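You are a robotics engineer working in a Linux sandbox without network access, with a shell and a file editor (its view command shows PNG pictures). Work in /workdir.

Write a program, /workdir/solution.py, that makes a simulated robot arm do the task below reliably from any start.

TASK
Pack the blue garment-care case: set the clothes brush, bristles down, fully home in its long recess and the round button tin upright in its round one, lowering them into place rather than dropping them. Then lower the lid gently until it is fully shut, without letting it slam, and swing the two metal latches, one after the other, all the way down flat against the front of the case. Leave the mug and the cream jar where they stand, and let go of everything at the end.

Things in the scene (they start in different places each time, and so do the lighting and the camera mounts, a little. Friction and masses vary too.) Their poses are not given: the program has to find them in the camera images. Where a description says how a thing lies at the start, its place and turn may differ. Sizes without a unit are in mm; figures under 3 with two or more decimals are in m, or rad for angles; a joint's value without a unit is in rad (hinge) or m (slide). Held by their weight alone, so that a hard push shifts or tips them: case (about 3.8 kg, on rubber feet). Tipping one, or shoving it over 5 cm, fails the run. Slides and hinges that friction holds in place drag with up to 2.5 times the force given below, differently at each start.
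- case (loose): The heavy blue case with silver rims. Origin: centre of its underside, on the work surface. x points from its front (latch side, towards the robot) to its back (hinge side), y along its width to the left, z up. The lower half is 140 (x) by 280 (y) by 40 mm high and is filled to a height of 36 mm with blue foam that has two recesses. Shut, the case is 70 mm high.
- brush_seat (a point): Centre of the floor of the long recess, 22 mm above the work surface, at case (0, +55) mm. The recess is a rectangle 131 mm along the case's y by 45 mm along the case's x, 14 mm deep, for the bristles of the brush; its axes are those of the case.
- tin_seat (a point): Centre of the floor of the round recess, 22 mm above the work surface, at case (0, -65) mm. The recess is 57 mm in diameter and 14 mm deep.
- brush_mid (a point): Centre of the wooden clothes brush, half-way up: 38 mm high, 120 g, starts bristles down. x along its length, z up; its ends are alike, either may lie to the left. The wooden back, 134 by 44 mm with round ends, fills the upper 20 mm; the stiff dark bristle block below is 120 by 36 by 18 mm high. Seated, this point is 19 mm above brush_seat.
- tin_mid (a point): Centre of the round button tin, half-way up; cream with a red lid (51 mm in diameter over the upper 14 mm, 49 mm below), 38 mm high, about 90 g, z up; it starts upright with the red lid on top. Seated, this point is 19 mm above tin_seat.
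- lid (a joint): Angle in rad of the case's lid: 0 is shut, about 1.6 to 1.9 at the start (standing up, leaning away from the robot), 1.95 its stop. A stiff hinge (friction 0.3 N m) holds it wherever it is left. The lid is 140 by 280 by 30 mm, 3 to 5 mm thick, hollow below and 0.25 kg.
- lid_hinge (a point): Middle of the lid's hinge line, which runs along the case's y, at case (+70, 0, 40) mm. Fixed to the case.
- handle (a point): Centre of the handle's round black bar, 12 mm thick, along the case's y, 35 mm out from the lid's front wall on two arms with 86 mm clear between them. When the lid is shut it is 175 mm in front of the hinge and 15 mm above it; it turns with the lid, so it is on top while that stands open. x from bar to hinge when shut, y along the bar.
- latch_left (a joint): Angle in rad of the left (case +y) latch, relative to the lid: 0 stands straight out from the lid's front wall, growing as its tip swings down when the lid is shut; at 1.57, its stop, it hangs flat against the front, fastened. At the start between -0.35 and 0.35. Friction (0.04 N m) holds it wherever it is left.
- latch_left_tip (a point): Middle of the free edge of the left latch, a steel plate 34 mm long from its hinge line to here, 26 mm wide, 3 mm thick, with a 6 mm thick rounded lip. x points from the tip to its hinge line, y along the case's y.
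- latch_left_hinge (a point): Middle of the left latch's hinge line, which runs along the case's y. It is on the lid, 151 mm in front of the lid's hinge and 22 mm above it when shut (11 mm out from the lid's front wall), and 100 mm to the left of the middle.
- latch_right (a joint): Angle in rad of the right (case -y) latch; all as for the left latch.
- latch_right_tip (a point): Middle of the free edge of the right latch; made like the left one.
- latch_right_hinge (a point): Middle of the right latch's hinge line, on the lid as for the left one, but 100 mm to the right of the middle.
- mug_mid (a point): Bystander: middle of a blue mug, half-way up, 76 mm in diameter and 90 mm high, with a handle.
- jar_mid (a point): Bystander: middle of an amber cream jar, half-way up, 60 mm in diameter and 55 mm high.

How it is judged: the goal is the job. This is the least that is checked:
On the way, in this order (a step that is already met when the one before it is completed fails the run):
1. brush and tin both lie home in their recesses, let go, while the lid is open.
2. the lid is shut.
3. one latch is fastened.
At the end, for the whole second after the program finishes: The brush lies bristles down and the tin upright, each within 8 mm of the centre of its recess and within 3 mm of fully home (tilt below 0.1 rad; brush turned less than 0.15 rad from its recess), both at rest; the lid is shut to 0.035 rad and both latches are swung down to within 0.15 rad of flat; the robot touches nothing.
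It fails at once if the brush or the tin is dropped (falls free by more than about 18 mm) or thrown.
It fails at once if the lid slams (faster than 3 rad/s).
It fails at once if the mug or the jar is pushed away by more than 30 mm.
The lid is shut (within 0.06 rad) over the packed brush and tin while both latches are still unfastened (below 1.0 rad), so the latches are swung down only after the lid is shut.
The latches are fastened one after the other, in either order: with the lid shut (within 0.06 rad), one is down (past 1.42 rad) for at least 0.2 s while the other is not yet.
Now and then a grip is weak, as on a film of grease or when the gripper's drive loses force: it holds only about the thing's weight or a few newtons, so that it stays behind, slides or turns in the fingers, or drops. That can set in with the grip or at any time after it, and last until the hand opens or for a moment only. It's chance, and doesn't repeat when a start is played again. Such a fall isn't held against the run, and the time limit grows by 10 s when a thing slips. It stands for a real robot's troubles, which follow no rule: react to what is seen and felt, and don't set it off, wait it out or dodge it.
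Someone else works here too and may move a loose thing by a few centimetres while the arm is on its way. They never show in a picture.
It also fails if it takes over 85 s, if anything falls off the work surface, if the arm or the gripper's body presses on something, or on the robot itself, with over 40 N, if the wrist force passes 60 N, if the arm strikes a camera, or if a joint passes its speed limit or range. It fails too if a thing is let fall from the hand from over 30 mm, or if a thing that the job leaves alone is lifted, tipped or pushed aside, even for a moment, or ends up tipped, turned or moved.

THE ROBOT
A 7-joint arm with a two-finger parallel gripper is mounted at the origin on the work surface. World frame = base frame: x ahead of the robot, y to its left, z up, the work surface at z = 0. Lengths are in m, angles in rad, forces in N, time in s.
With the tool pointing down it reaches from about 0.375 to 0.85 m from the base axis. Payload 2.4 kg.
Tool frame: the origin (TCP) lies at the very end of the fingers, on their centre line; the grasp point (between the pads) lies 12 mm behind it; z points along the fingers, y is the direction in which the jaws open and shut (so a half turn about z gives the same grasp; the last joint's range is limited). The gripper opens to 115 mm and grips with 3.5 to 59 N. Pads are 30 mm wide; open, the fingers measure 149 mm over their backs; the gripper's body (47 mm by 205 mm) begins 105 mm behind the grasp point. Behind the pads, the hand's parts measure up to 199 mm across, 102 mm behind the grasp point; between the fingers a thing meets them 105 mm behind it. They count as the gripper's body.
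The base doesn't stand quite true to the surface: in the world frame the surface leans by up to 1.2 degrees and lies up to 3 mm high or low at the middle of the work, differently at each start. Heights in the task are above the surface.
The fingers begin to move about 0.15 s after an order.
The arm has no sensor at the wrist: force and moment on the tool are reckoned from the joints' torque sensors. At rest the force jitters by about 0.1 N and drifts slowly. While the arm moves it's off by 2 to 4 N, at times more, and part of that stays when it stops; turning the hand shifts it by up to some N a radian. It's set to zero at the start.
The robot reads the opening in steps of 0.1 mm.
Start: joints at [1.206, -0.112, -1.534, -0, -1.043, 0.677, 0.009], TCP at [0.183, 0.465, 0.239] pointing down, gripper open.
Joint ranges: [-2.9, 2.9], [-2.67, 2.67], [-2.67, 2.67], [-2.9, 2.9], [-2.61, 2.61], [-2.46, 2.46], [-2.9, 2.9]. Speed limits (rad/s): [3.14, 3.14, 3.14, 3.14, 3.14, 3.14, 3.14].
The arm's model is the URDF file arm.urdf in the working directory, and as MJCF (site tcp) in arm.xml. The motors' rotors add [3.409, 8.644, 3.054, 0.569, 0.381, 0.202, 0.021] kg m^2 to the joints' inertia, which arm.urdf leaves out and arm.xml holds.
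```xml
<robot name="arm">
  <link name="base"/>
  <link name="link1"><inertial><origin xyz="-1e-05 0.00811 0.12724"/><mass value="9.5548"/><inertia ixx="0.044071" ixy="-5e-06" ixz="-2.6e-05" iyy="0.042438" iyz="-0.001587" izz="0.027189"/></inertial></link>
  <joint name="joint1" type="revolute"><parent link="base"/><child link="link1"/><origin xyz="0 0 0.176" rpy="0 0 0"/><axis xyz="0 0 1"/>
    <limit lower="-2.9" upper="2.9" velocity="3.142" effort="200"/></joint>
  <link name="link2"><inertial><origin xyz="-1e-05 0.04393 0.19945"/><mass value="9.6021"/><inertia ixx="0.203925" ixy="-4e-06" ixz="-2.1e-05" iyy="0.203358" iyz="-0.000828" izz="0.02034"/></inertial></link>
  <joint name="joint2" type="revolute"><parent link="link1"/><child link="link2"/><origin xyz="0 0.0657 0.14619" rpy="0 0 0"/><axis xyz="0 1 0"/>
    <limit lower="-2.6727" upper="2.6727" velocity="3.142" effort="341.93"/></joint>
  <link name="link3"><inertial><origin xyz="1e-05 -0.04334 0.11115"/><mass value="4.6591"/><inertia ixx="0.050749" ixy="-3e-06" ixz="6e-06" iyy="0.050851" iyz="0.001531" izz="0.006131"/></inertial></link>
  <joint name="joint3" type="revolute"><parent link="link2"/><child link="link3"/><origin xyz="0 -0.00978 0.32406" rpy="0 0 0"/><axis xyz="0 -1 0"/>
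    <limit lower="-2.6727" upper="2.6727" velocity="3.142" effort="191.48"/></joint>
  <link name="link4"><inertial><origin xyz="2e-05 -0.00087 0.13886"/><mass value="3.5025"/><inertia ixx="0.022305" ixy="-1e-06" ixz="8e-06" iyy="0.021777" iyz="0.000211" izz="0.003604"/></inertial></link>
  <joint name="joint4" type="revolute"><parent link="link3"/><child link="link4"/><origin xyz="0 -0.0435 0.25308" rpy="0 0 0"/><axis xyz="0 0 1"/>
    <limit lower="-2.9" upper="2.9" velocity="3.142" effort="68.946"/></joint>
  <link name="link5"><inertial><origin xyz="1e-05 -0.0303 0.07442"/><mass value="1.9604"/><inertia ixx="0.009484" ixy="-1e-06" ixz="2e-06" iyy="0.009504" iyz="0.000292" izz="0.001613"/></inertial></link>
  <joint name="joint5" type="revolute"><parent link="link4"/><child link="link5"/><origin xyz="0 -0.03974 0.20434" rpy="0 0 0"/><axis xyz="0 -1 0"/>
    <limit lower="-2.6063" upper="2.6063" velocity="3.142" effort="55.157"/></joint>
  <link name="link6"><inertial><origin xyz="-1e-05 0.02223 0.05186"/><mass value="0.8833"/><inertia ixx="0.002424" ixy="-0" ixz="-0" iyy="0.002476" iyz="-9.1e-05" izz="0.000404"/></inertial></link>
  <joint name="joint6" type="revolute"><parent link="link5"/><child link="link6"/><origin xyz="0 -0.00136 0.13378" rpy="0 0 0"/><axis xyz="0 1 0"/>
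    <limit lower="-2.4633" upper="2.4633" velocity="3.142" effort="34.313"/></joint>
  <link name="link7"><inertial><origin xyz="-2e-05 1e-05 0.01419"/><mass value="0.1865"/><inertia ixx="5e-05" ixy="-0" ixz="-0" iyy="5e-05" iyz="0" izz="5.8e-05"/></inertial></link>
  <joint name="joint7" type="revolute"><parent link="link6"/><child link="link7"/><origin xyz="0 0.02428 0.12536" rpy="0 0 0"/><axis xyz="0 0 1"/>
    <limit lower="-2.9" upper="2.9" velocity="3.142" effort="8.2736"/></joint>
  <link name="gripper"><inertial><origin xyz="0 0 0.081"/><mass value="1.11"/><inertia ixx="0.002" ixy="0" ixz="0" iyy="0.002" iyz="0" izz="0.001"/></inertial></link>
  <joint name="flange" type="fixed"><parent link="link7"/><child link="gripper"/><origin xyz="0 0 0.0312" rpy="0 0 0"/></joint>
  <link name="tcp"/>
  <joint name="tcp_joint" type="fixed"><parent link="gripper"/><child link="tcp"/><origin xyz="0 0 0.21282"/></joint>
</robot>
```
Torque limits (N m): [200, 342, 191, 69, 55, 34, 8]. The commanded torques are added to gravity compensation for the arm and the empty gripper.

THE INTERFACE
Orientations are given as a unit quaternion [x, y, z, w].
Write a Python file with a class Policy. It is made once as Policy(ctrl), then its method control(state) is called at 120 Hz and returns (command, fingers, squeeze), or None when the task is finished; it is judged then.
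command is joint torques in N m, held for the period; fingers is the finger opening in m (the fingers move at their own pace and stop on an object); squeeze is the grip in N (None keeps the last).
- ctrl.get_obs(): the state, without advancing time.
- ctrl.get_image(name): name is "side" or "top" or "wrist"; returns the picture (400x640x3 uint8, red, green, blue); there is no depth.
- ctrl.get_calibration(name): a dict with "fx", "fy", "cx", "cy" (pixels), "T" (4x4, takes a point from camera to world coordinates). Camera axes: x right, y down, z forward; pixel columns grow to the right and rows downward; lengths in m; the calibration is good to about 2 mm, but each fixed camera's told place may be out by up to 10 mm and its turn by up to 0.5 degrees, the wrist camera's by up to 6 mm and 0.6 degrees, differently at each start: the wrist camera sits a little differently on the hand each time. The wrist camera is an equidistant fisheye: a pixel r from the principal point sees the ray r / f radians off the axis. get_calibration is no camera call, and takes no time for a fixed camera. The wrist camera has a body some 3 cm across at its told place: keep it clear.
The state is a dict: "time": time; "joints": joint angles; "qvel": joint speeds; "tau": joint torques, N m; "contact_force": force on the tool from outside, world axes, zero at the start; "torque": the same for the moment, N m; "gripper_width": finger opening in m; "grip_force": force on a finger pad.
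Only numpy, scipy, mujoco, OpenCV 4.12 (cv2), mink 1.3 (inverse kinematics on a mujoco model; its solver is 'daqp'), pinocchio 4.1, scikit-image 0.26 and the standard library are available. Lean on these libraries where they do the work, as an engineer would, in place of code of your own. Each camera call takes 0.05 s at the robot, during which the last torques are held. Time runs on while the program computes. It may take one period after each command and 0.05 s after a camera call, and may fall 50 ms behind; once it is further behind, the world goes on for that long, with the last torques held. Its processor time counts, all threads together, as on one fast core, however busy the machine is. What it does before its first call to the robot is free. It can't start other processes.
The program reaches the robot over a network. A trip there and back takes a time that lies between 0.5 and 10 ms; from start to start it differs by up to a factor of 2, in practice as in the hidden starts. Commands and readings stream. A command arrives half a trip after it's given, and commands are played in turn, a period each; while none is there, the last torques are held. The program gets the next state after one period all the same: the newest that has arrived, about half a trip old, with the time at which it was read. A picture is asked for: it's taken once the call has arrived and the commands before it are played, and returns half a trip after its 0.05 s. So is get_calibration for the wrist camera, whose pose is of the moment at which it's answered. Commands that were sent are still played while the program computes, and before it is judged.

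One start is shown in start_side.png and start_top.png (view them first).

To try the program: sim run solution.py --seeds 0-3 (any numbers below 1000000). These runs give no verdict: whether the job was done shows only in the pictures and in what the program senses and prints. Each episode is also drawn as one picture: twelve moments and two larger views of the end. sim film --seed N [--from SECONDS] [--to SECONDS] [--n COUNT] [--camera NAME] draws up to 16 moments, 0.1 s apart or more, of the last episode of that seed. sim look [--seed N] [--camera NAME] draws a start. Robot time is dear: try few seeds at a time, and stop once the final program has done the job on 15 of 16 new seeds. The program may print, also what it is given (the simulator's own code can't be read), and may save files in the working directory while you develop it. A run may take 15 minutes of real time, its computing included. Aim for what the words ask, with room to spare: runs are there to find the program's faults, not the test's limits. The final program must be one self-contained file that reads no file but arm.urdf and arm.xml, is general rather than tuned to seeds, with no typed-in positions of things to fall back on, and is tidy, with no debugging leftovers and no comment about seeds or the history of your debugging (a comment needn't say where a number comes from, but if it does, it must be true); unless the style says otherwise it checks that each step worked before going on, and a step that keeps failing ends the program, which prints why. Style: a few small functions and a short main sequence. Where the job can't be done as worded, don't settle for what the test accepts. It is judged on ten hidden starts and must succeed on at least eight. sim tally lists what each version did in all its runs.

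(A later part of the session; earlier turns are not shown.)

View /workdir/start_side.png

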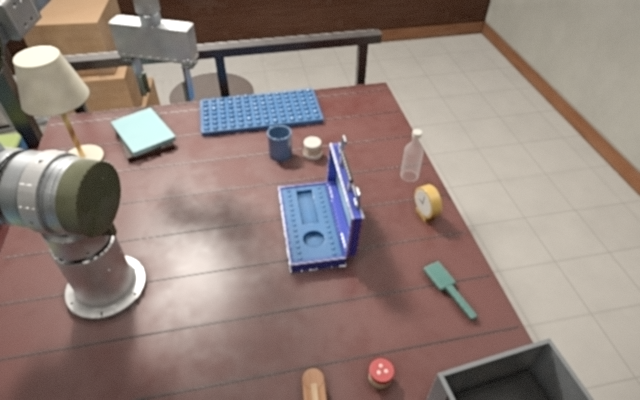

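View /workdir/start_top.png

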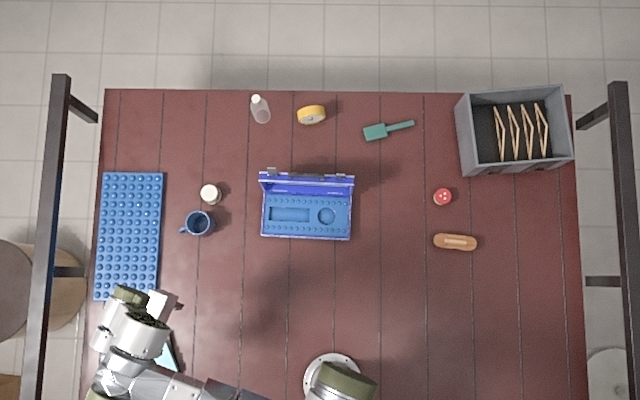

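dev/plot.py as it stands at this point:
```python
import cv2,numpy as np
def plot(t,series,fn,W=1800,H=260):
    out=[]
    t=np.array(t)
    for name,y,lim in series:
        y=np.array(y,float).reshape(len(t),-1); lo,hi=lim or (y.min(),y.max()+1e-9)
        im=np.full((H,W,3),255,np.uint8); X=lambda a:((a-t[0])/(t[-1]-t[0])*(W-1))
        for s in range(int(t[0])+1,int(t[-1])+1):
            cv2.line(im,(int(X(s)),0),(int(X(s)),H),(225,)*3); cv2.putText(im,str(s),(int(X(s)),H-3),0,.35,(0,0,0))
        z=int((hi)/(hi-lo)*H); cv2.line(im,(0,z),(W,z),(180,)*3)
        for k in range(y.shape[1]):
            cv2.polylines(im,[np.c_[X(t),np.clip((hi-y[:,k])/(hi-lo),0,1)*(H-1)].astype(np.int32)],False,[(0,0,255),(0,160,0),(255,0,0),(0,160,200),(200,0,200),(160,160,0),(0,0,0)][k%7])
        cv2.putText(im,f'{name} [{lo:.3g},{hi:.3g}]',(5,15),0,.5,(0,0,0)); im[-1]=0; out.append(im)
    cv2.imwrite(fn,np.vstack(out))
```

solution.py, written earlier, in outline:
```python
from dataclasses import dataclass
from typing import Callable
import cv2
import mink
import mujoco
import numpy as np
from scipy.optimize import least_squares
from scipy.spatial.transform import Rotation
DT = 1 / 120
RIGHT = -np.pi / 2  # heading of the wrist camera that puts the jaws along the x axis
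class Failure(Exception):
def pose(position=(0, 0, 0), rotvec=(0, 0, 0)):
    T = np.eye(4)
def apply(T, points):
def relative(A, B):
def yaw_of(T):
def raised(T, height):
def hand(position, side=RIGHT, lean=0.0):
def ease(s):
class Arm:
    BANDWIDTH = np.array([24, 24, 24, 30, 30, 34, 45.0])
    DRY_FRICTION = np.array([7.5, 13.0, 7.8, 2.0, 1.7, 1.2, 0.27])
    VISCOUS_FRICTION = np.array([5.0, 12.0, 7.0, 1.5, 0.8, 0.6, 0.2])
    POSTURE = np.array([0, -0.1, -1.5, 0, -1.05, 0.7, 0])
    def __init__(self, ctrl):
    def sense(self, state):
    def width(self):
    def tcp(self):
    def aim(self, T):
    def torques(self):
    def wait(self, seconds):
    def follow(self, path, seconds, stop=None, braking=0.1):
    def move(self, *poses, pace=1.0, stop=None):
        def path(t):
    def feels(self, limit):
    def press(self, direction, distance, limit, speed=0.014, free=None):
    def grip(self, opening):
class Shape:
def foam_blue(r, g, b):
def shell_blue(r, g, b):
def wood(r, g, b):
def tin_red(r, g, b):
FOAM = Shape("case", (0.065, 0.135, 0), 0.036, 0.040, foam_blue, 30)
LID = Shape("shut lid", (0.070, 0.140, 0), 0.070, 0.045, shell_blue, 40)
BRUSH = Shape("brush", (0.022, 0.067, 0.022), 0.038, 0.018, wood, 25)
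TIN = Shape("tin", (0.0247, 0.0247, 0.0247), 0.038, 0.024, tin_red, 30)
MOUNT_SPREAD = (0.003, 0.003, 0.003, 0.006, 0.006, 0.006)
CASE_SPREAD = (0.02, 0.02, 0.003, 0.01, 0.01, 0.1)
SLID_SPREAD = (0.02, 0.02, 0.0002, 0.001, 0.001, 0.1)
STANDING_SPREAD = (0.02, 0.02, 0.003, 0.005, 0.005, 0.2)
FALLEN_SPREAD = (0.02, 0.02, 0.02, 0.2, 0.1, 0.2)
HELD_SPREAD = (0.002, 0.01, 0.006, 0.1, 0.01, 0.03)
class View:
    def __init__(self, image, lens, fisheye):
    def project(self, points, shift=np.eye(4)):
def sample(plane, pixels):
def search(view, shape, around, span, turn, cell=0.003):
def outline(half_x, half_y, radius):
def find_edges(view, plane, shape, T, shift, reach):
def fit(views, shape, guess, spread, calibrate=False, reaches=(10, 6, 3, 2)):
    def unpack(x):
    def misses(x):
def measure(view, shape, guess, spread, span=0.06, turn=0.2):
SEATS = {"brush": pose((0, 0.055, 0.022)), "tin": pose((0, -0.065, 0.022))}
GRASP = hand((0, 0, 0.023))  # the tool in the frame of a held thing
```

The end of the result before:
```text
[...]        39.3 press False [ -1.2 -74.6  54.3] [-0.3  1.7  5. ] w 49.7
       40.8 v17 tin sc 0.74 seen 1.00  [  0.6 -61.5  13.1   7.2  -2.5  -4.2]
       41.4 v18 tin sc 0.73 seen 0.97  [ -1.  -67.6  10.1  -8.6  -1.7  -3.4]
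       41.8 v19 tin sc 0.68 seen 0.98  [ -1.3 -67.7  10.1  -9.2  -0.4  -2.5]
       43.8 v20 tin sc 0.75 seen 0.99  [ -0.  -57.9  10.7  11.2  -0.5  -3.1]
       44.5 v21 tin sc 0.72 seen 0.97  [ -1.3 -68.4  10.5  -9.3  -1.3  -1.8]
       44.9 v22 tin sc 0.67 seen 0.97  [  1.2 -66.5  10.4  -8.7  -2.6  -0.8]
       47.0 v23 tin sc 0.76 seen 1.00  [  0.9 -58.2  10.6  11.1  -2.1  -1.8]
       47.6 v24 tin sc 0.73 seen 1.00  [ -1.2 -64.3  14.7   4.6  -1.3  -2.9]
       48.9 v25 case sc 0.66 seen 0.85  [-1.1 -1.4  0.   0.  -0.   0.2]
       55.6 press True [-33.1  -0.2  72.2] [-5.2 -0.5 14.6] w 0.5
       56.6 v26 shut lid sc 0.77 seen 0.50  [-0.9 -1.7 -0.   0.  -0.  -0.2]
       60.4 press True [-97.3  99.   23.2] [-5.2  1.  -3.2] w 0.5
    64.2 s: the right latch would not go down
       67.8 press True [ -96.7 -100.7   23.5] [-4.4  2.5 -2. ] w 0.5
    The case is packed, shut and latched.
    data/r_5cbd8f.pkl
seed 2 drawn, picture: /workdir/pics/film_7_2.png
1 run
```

```bash
cd /workdir; cat > dev/show.py <<'E'
import sys; sys.path[:0]=['.','dev']
from solution import *
import pickle
from plot import plot
V,L,F=pickle.load(open(f'data/r_{sys.argv[1]}.pkl','rb'))
S={s.name:s for s in (FOAM,LID,BRUSH,TIN)}
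def view(i):
    v=V[i]; return View(v['im'],dict(fx=v['f'][0],fy=v['f'][1],cx=v['c'][0],cy=v['c'][1],T=v['T']),True)
if __name__=='__main__':
  idx=[int(a) for a in sys.argv[2].split(',')]; ims=[]
  for i in idx:
    k=1.5; im=cv2.resize(V[i]['im'][...,::-1],None,fx=k,fy=k,interpolation=cv2.INTER_CUBIC)
    for j,n,g,sp,r in F:
        if j==i:
            xy,_=outline(*S[n].size)
            for p in view(i).project(apply(r[1],np.c_[xy,np.full(len(xy),S[n].top)])): cv2.circle(im,tuple(((p+.5)*k).astype(int)),1,(0,255,0),-1)
    cv2.putText(im,f"v{i} {V[i]['t']:.1f}",(5,20),0,.7,(0,255,255),2); ims.append(im)
  if len(ims)%2: ims.append(ims[0]*0)
  cv2.imwrite('m.png',np.vstack([np.hstack(ims[k:k+2]) for k in range(0,len(ims),2)]))
  a,b=(float(x) for x in sys.argv[3:5]) if len(sys.argv)>3 else (0,999)
  L=[l for l in L if a<l[0]['time']<b]; t=[l[0]['time'] for l in L]
  plot(t,[('tip',[relative(l[3],l[2])[:3,3]*1e3 for l in L],None),('err',[(l[2][:3,3]-l[1][:3,3])*1e3 for l in L],(-8,8)),('F',[l[0]['contact_force'] for l in L],None),('w,grip',[(l[0]['gripper_width']*1e3,l[0]['grip_force']) for l in L],None)],'m3.png')
E
python dev/show.py 5cbd8f 6,7,12,16,17,26
```

View /workdir/m.png

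View /workdir/m3.png

View /workdir/pics/film_7_2.png

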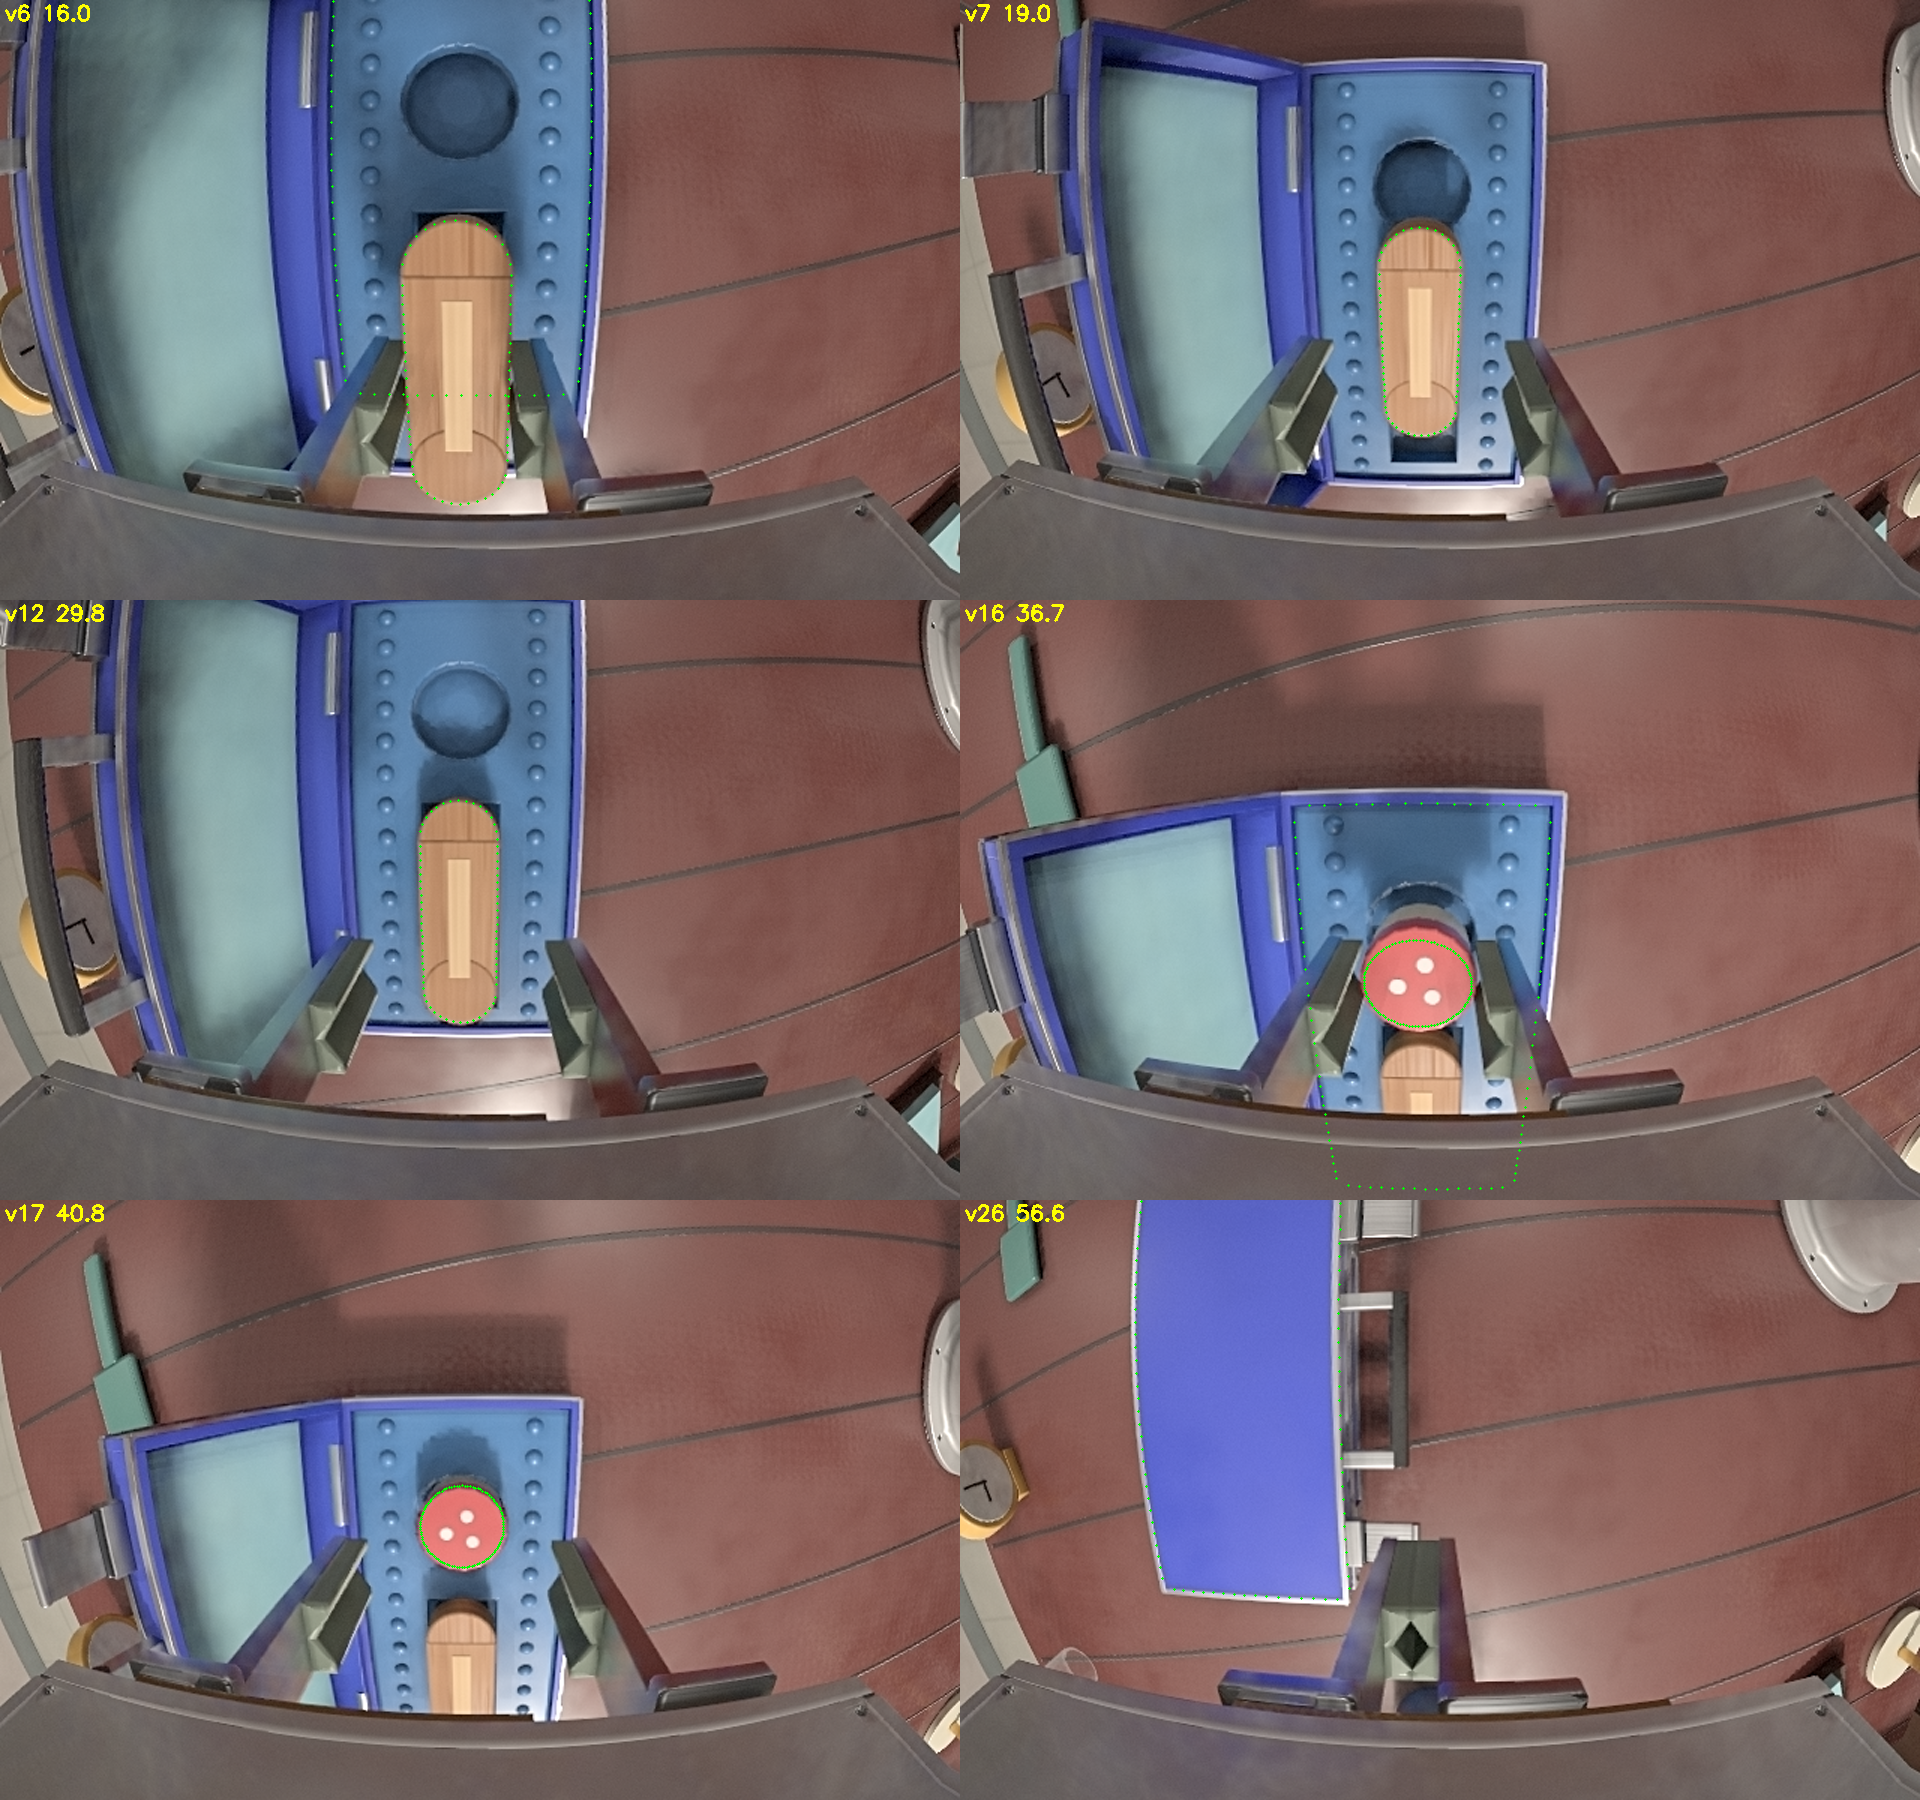

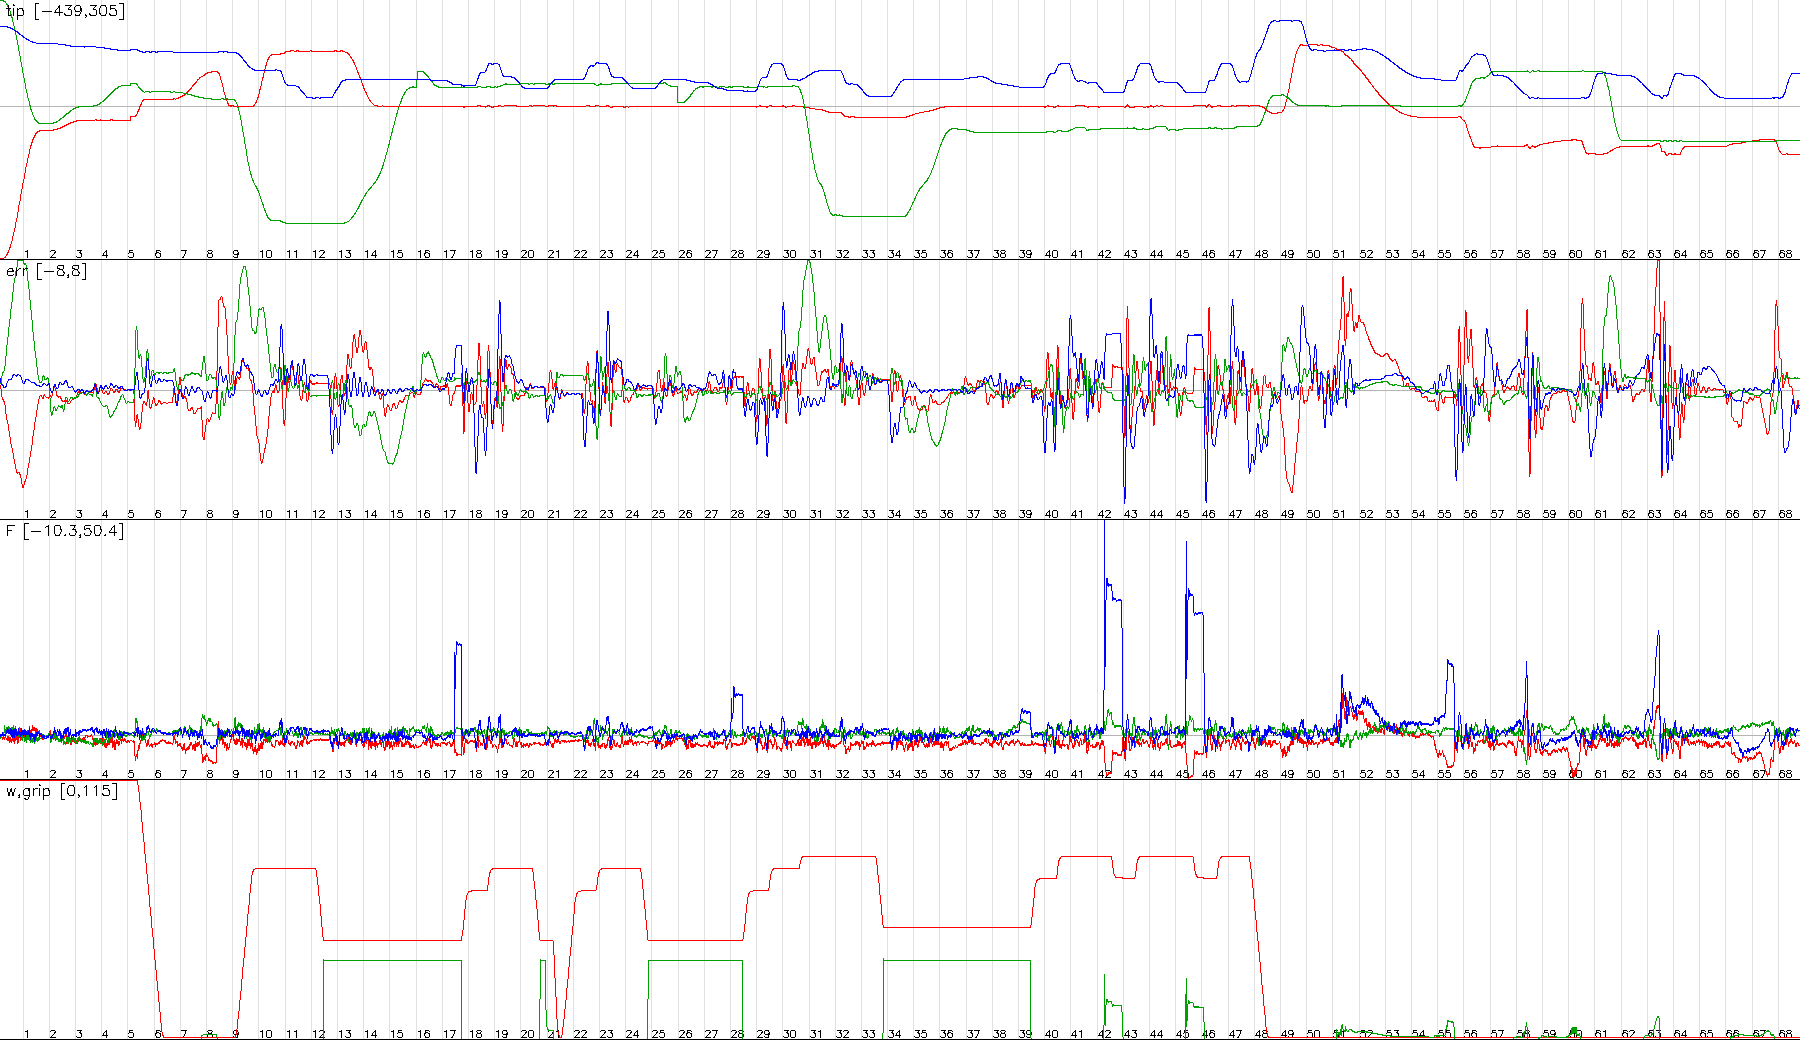

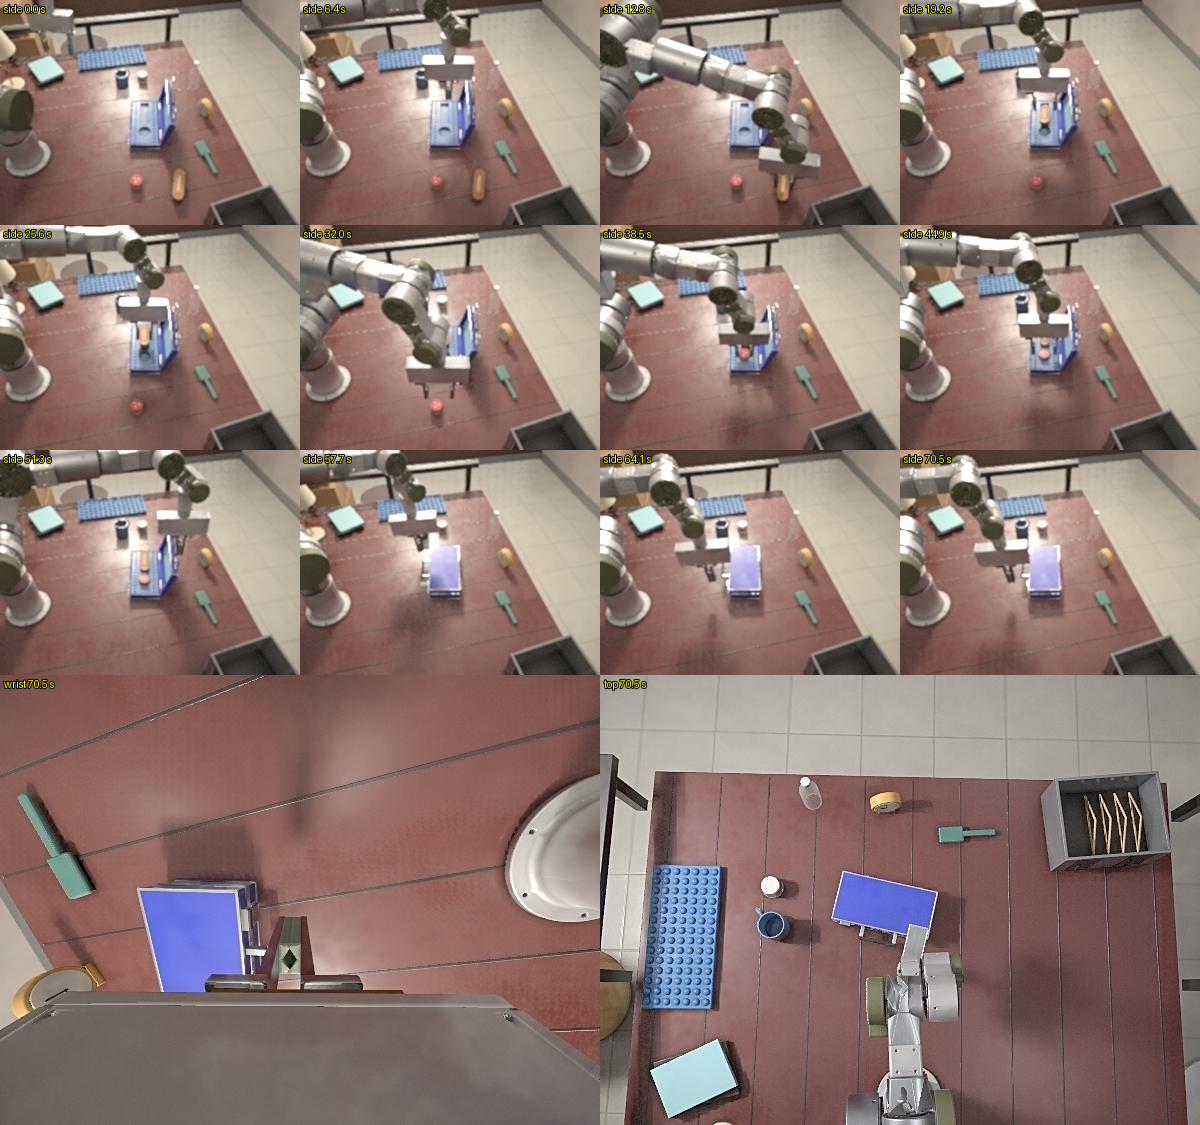

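```bash
cd /workdir; python dev/show.py 5cbd8f 8,9 17 25; cp m3.png m2.png; python dev/show.py 5cbd8f 8,9 49 65
```

View /workdir/m2.png

View /workdir/m3.png

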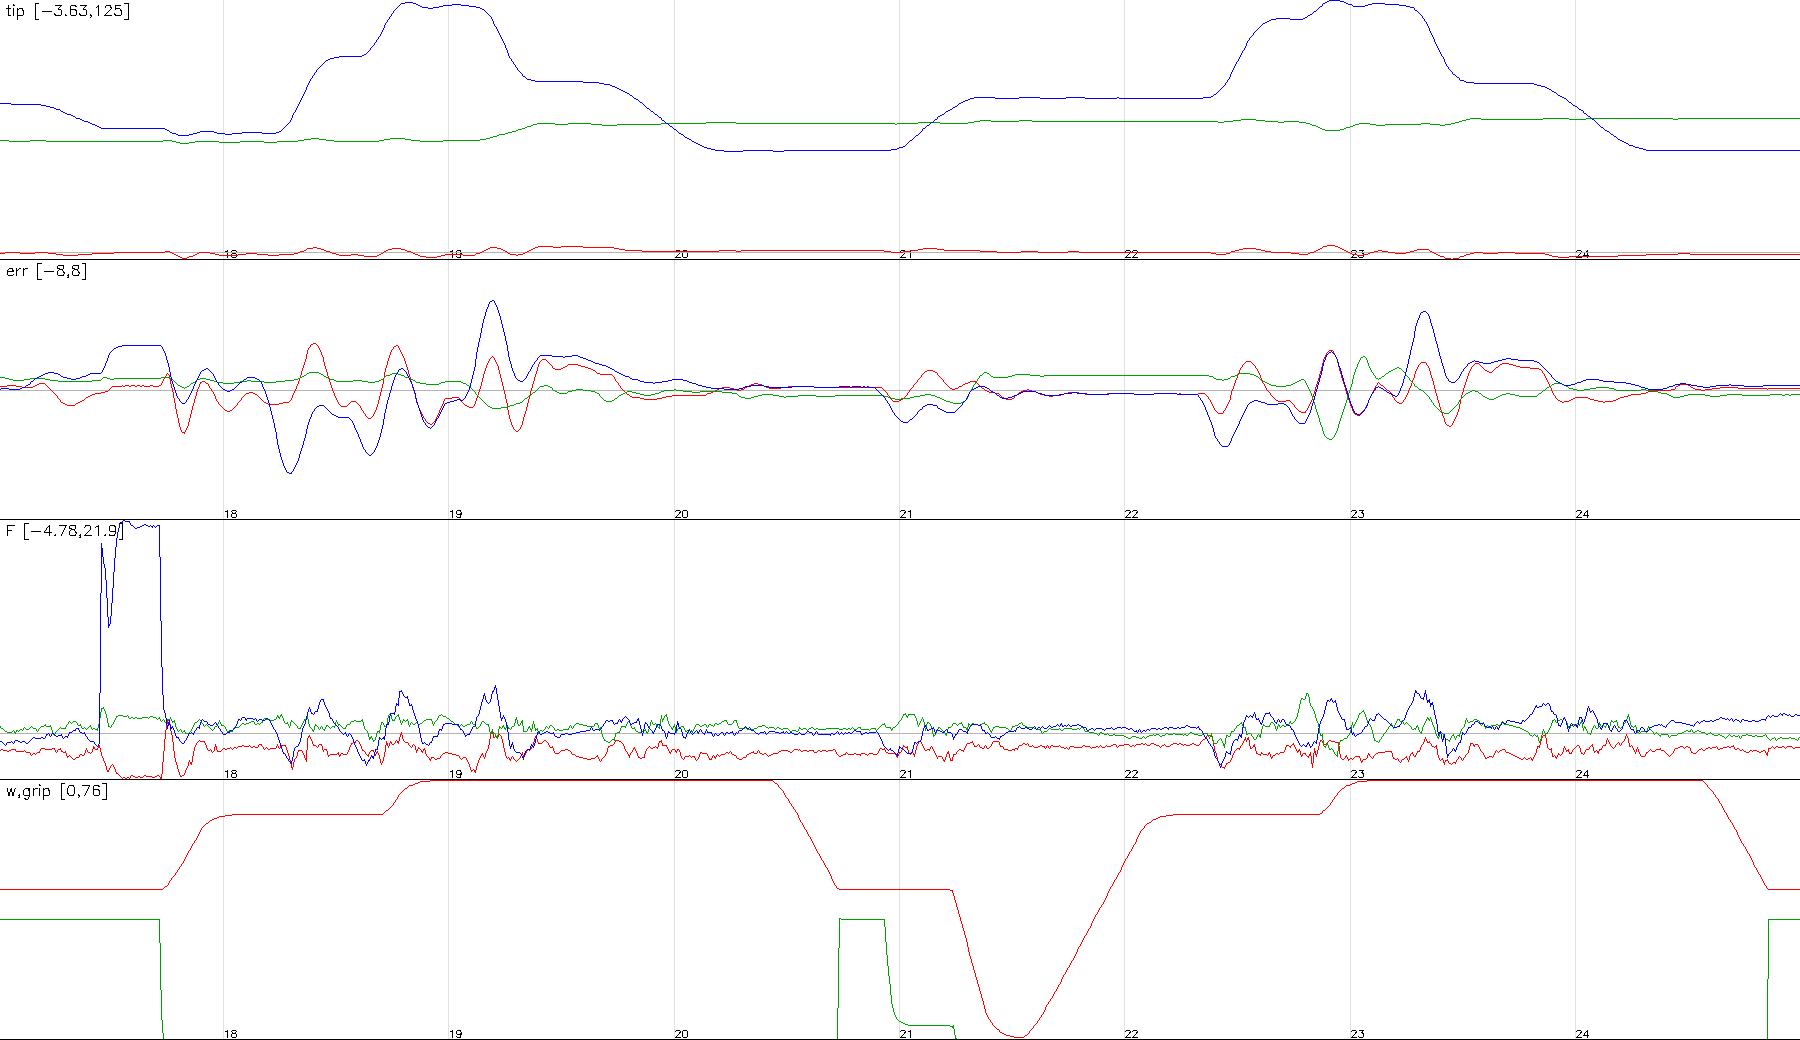

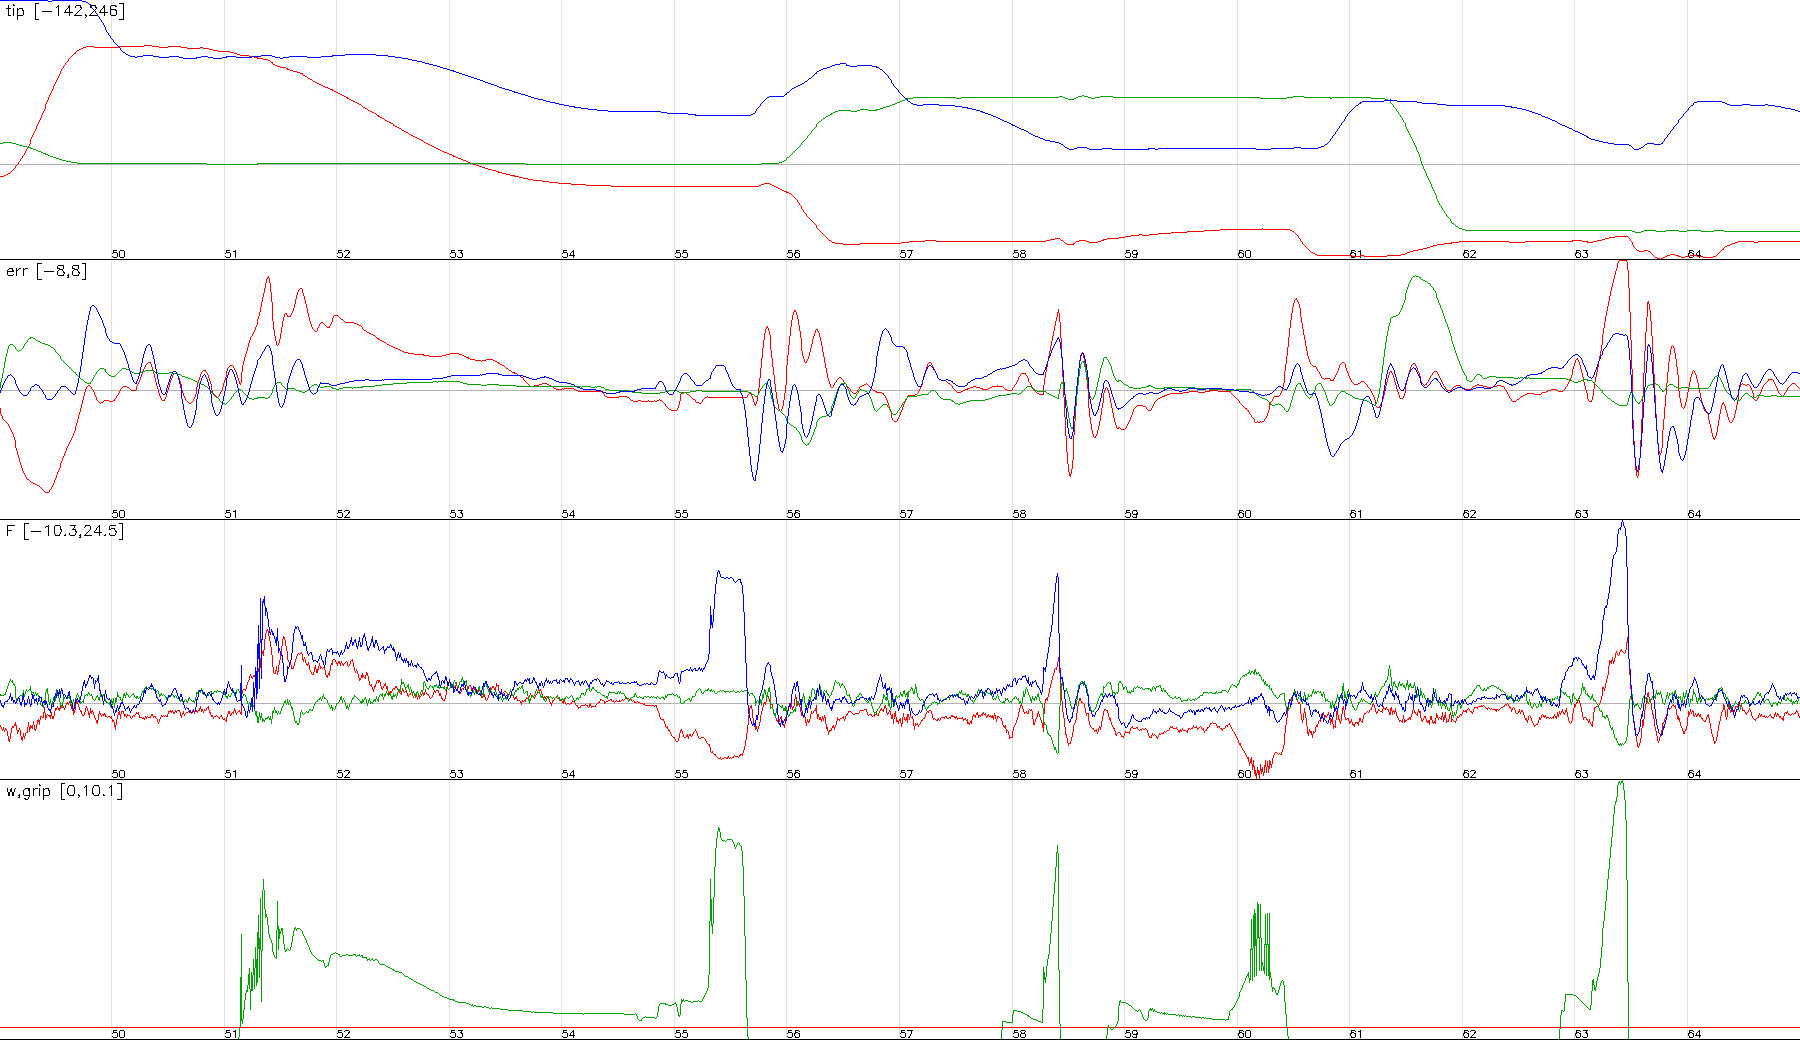

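```bash
cd /workdir; cat > dev/id.py <<'E'
import sys; sys.path[:0]=['.','dev']
from solution import *
import pickle
from scipy.ndimage import gaussian_filter1d as g, shift as sh
V,L,F=pickle.load(open(f'data/r_{sys.argv[1]}.pkl','rb'))
m=mujoco.MjModel.from_xml_path('arm.xml'); d=mujoco.MjData(m); m.opt.gravity[:]=0
t=np.array([l[0]['time'] for l in L]); q=np.array([l[0]['joints'] for l in L]); v=np.array([l[0]['qvel'] for l in L]); u=np.array([l[4] for l in L])
ok=g((abs(np.gradient(t)-DT)>1e-4)*1.,6)<1e-3; ok&=t<40; print(ok.mean(),np.unique(np.diff(t).round(4),return_counts=True))
dq=np.gradient(q,DT,axis=0)
for j in range(7):
    e=[(((sh(g(dq[:,j],1),s,order=1)-g(v[:,j],1))[ok]).std(),s) for s in np.arange(-1,3,.25)]; print('vel lag',j,min(e))
acc=np.gradient(g(dq,1.5,axis=0),DT,axis=0); R=[]
for i in range(len(q)):
    d.qpos[:]=q[i];d.qvel[:]=dq[i];d.qacc[:]=acc[i];mujoco.mj_inverse(m,d);R.append(d.qfrc_inverse.copy())
R=np.array(R); vs=g(dq,1.5,axis=0)
for j in range(7):
    k=ok&(g((abs(vs[:,j])<.02)*1.,2)<.01); o=[]
    for s in np.arange(0,6,.5):
        y=sh(g(u[:,j],1.5),s,order=1)[k]; A=np.c_[R[k,j],np.sign(vs[k,j]),vs[k,j],np.ones(k.sum())]; x=np.linalg.lstsq(A,y)[0]; o.append(((y-A@x).std().round(2),s,x.round(2).tolist()))
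    print(j,min(o))
E
python dev/id.py 5cbd8f
```

```text
0.49684054020567464 (array([0.0083, 0.0084, 0.0583, 0.0584, 0.0666, 0.0667, 0.1166, 0.1167]), array([5360, 2682,   16,    7,    1,    2,    1,    1]))
vel lag 0 (np.float64(0.006467755475970678), np.float64(0.0))
vel lag 1 (np.float64(0.009042385339004401), np.float64(-0.25))
vel lag 2 (np.float64(0.010242050193165951), np.float64(0.0))
vel lag 3 (np.float64(0.004527877779132747), np.float64(0.0))
vel lag 4 (np.float64(0.006059194992899203), np.float64(-0.25))
vel lag 5 (np.float64(0.005916041110397154), np.float64(0.0))
vel lag 6 (np.float64(0.018627742908820896), np.float64(0.0))
0 (np.float64(0.56), np.float64(0.5), [0.95, 8.81, 3.69, -0.05])
1 (np.float64(1.36), np.float64(1.0), [0.92, 15.82, 10.32, -0.16])
2 (np.float64(0.73), np.float64(1.0), [0.91, 9.21, 6.42, 0.2])
3 (np.float64(0.09), np.float64(1.0), [1.0, 2.38, 1.15, 0.0])
4 (np.float64(0.14), np.float64(0.5), [0.91, 1.95, 0.42, 0.02])
5 (np.float64(0.12), np.float64(0.5), [0.91, 1.34, 0.61, -0.01])
6 (np.float64(0.0), np.float64(0.0), [1.11, 0.3, 0.23, 0.0])
```

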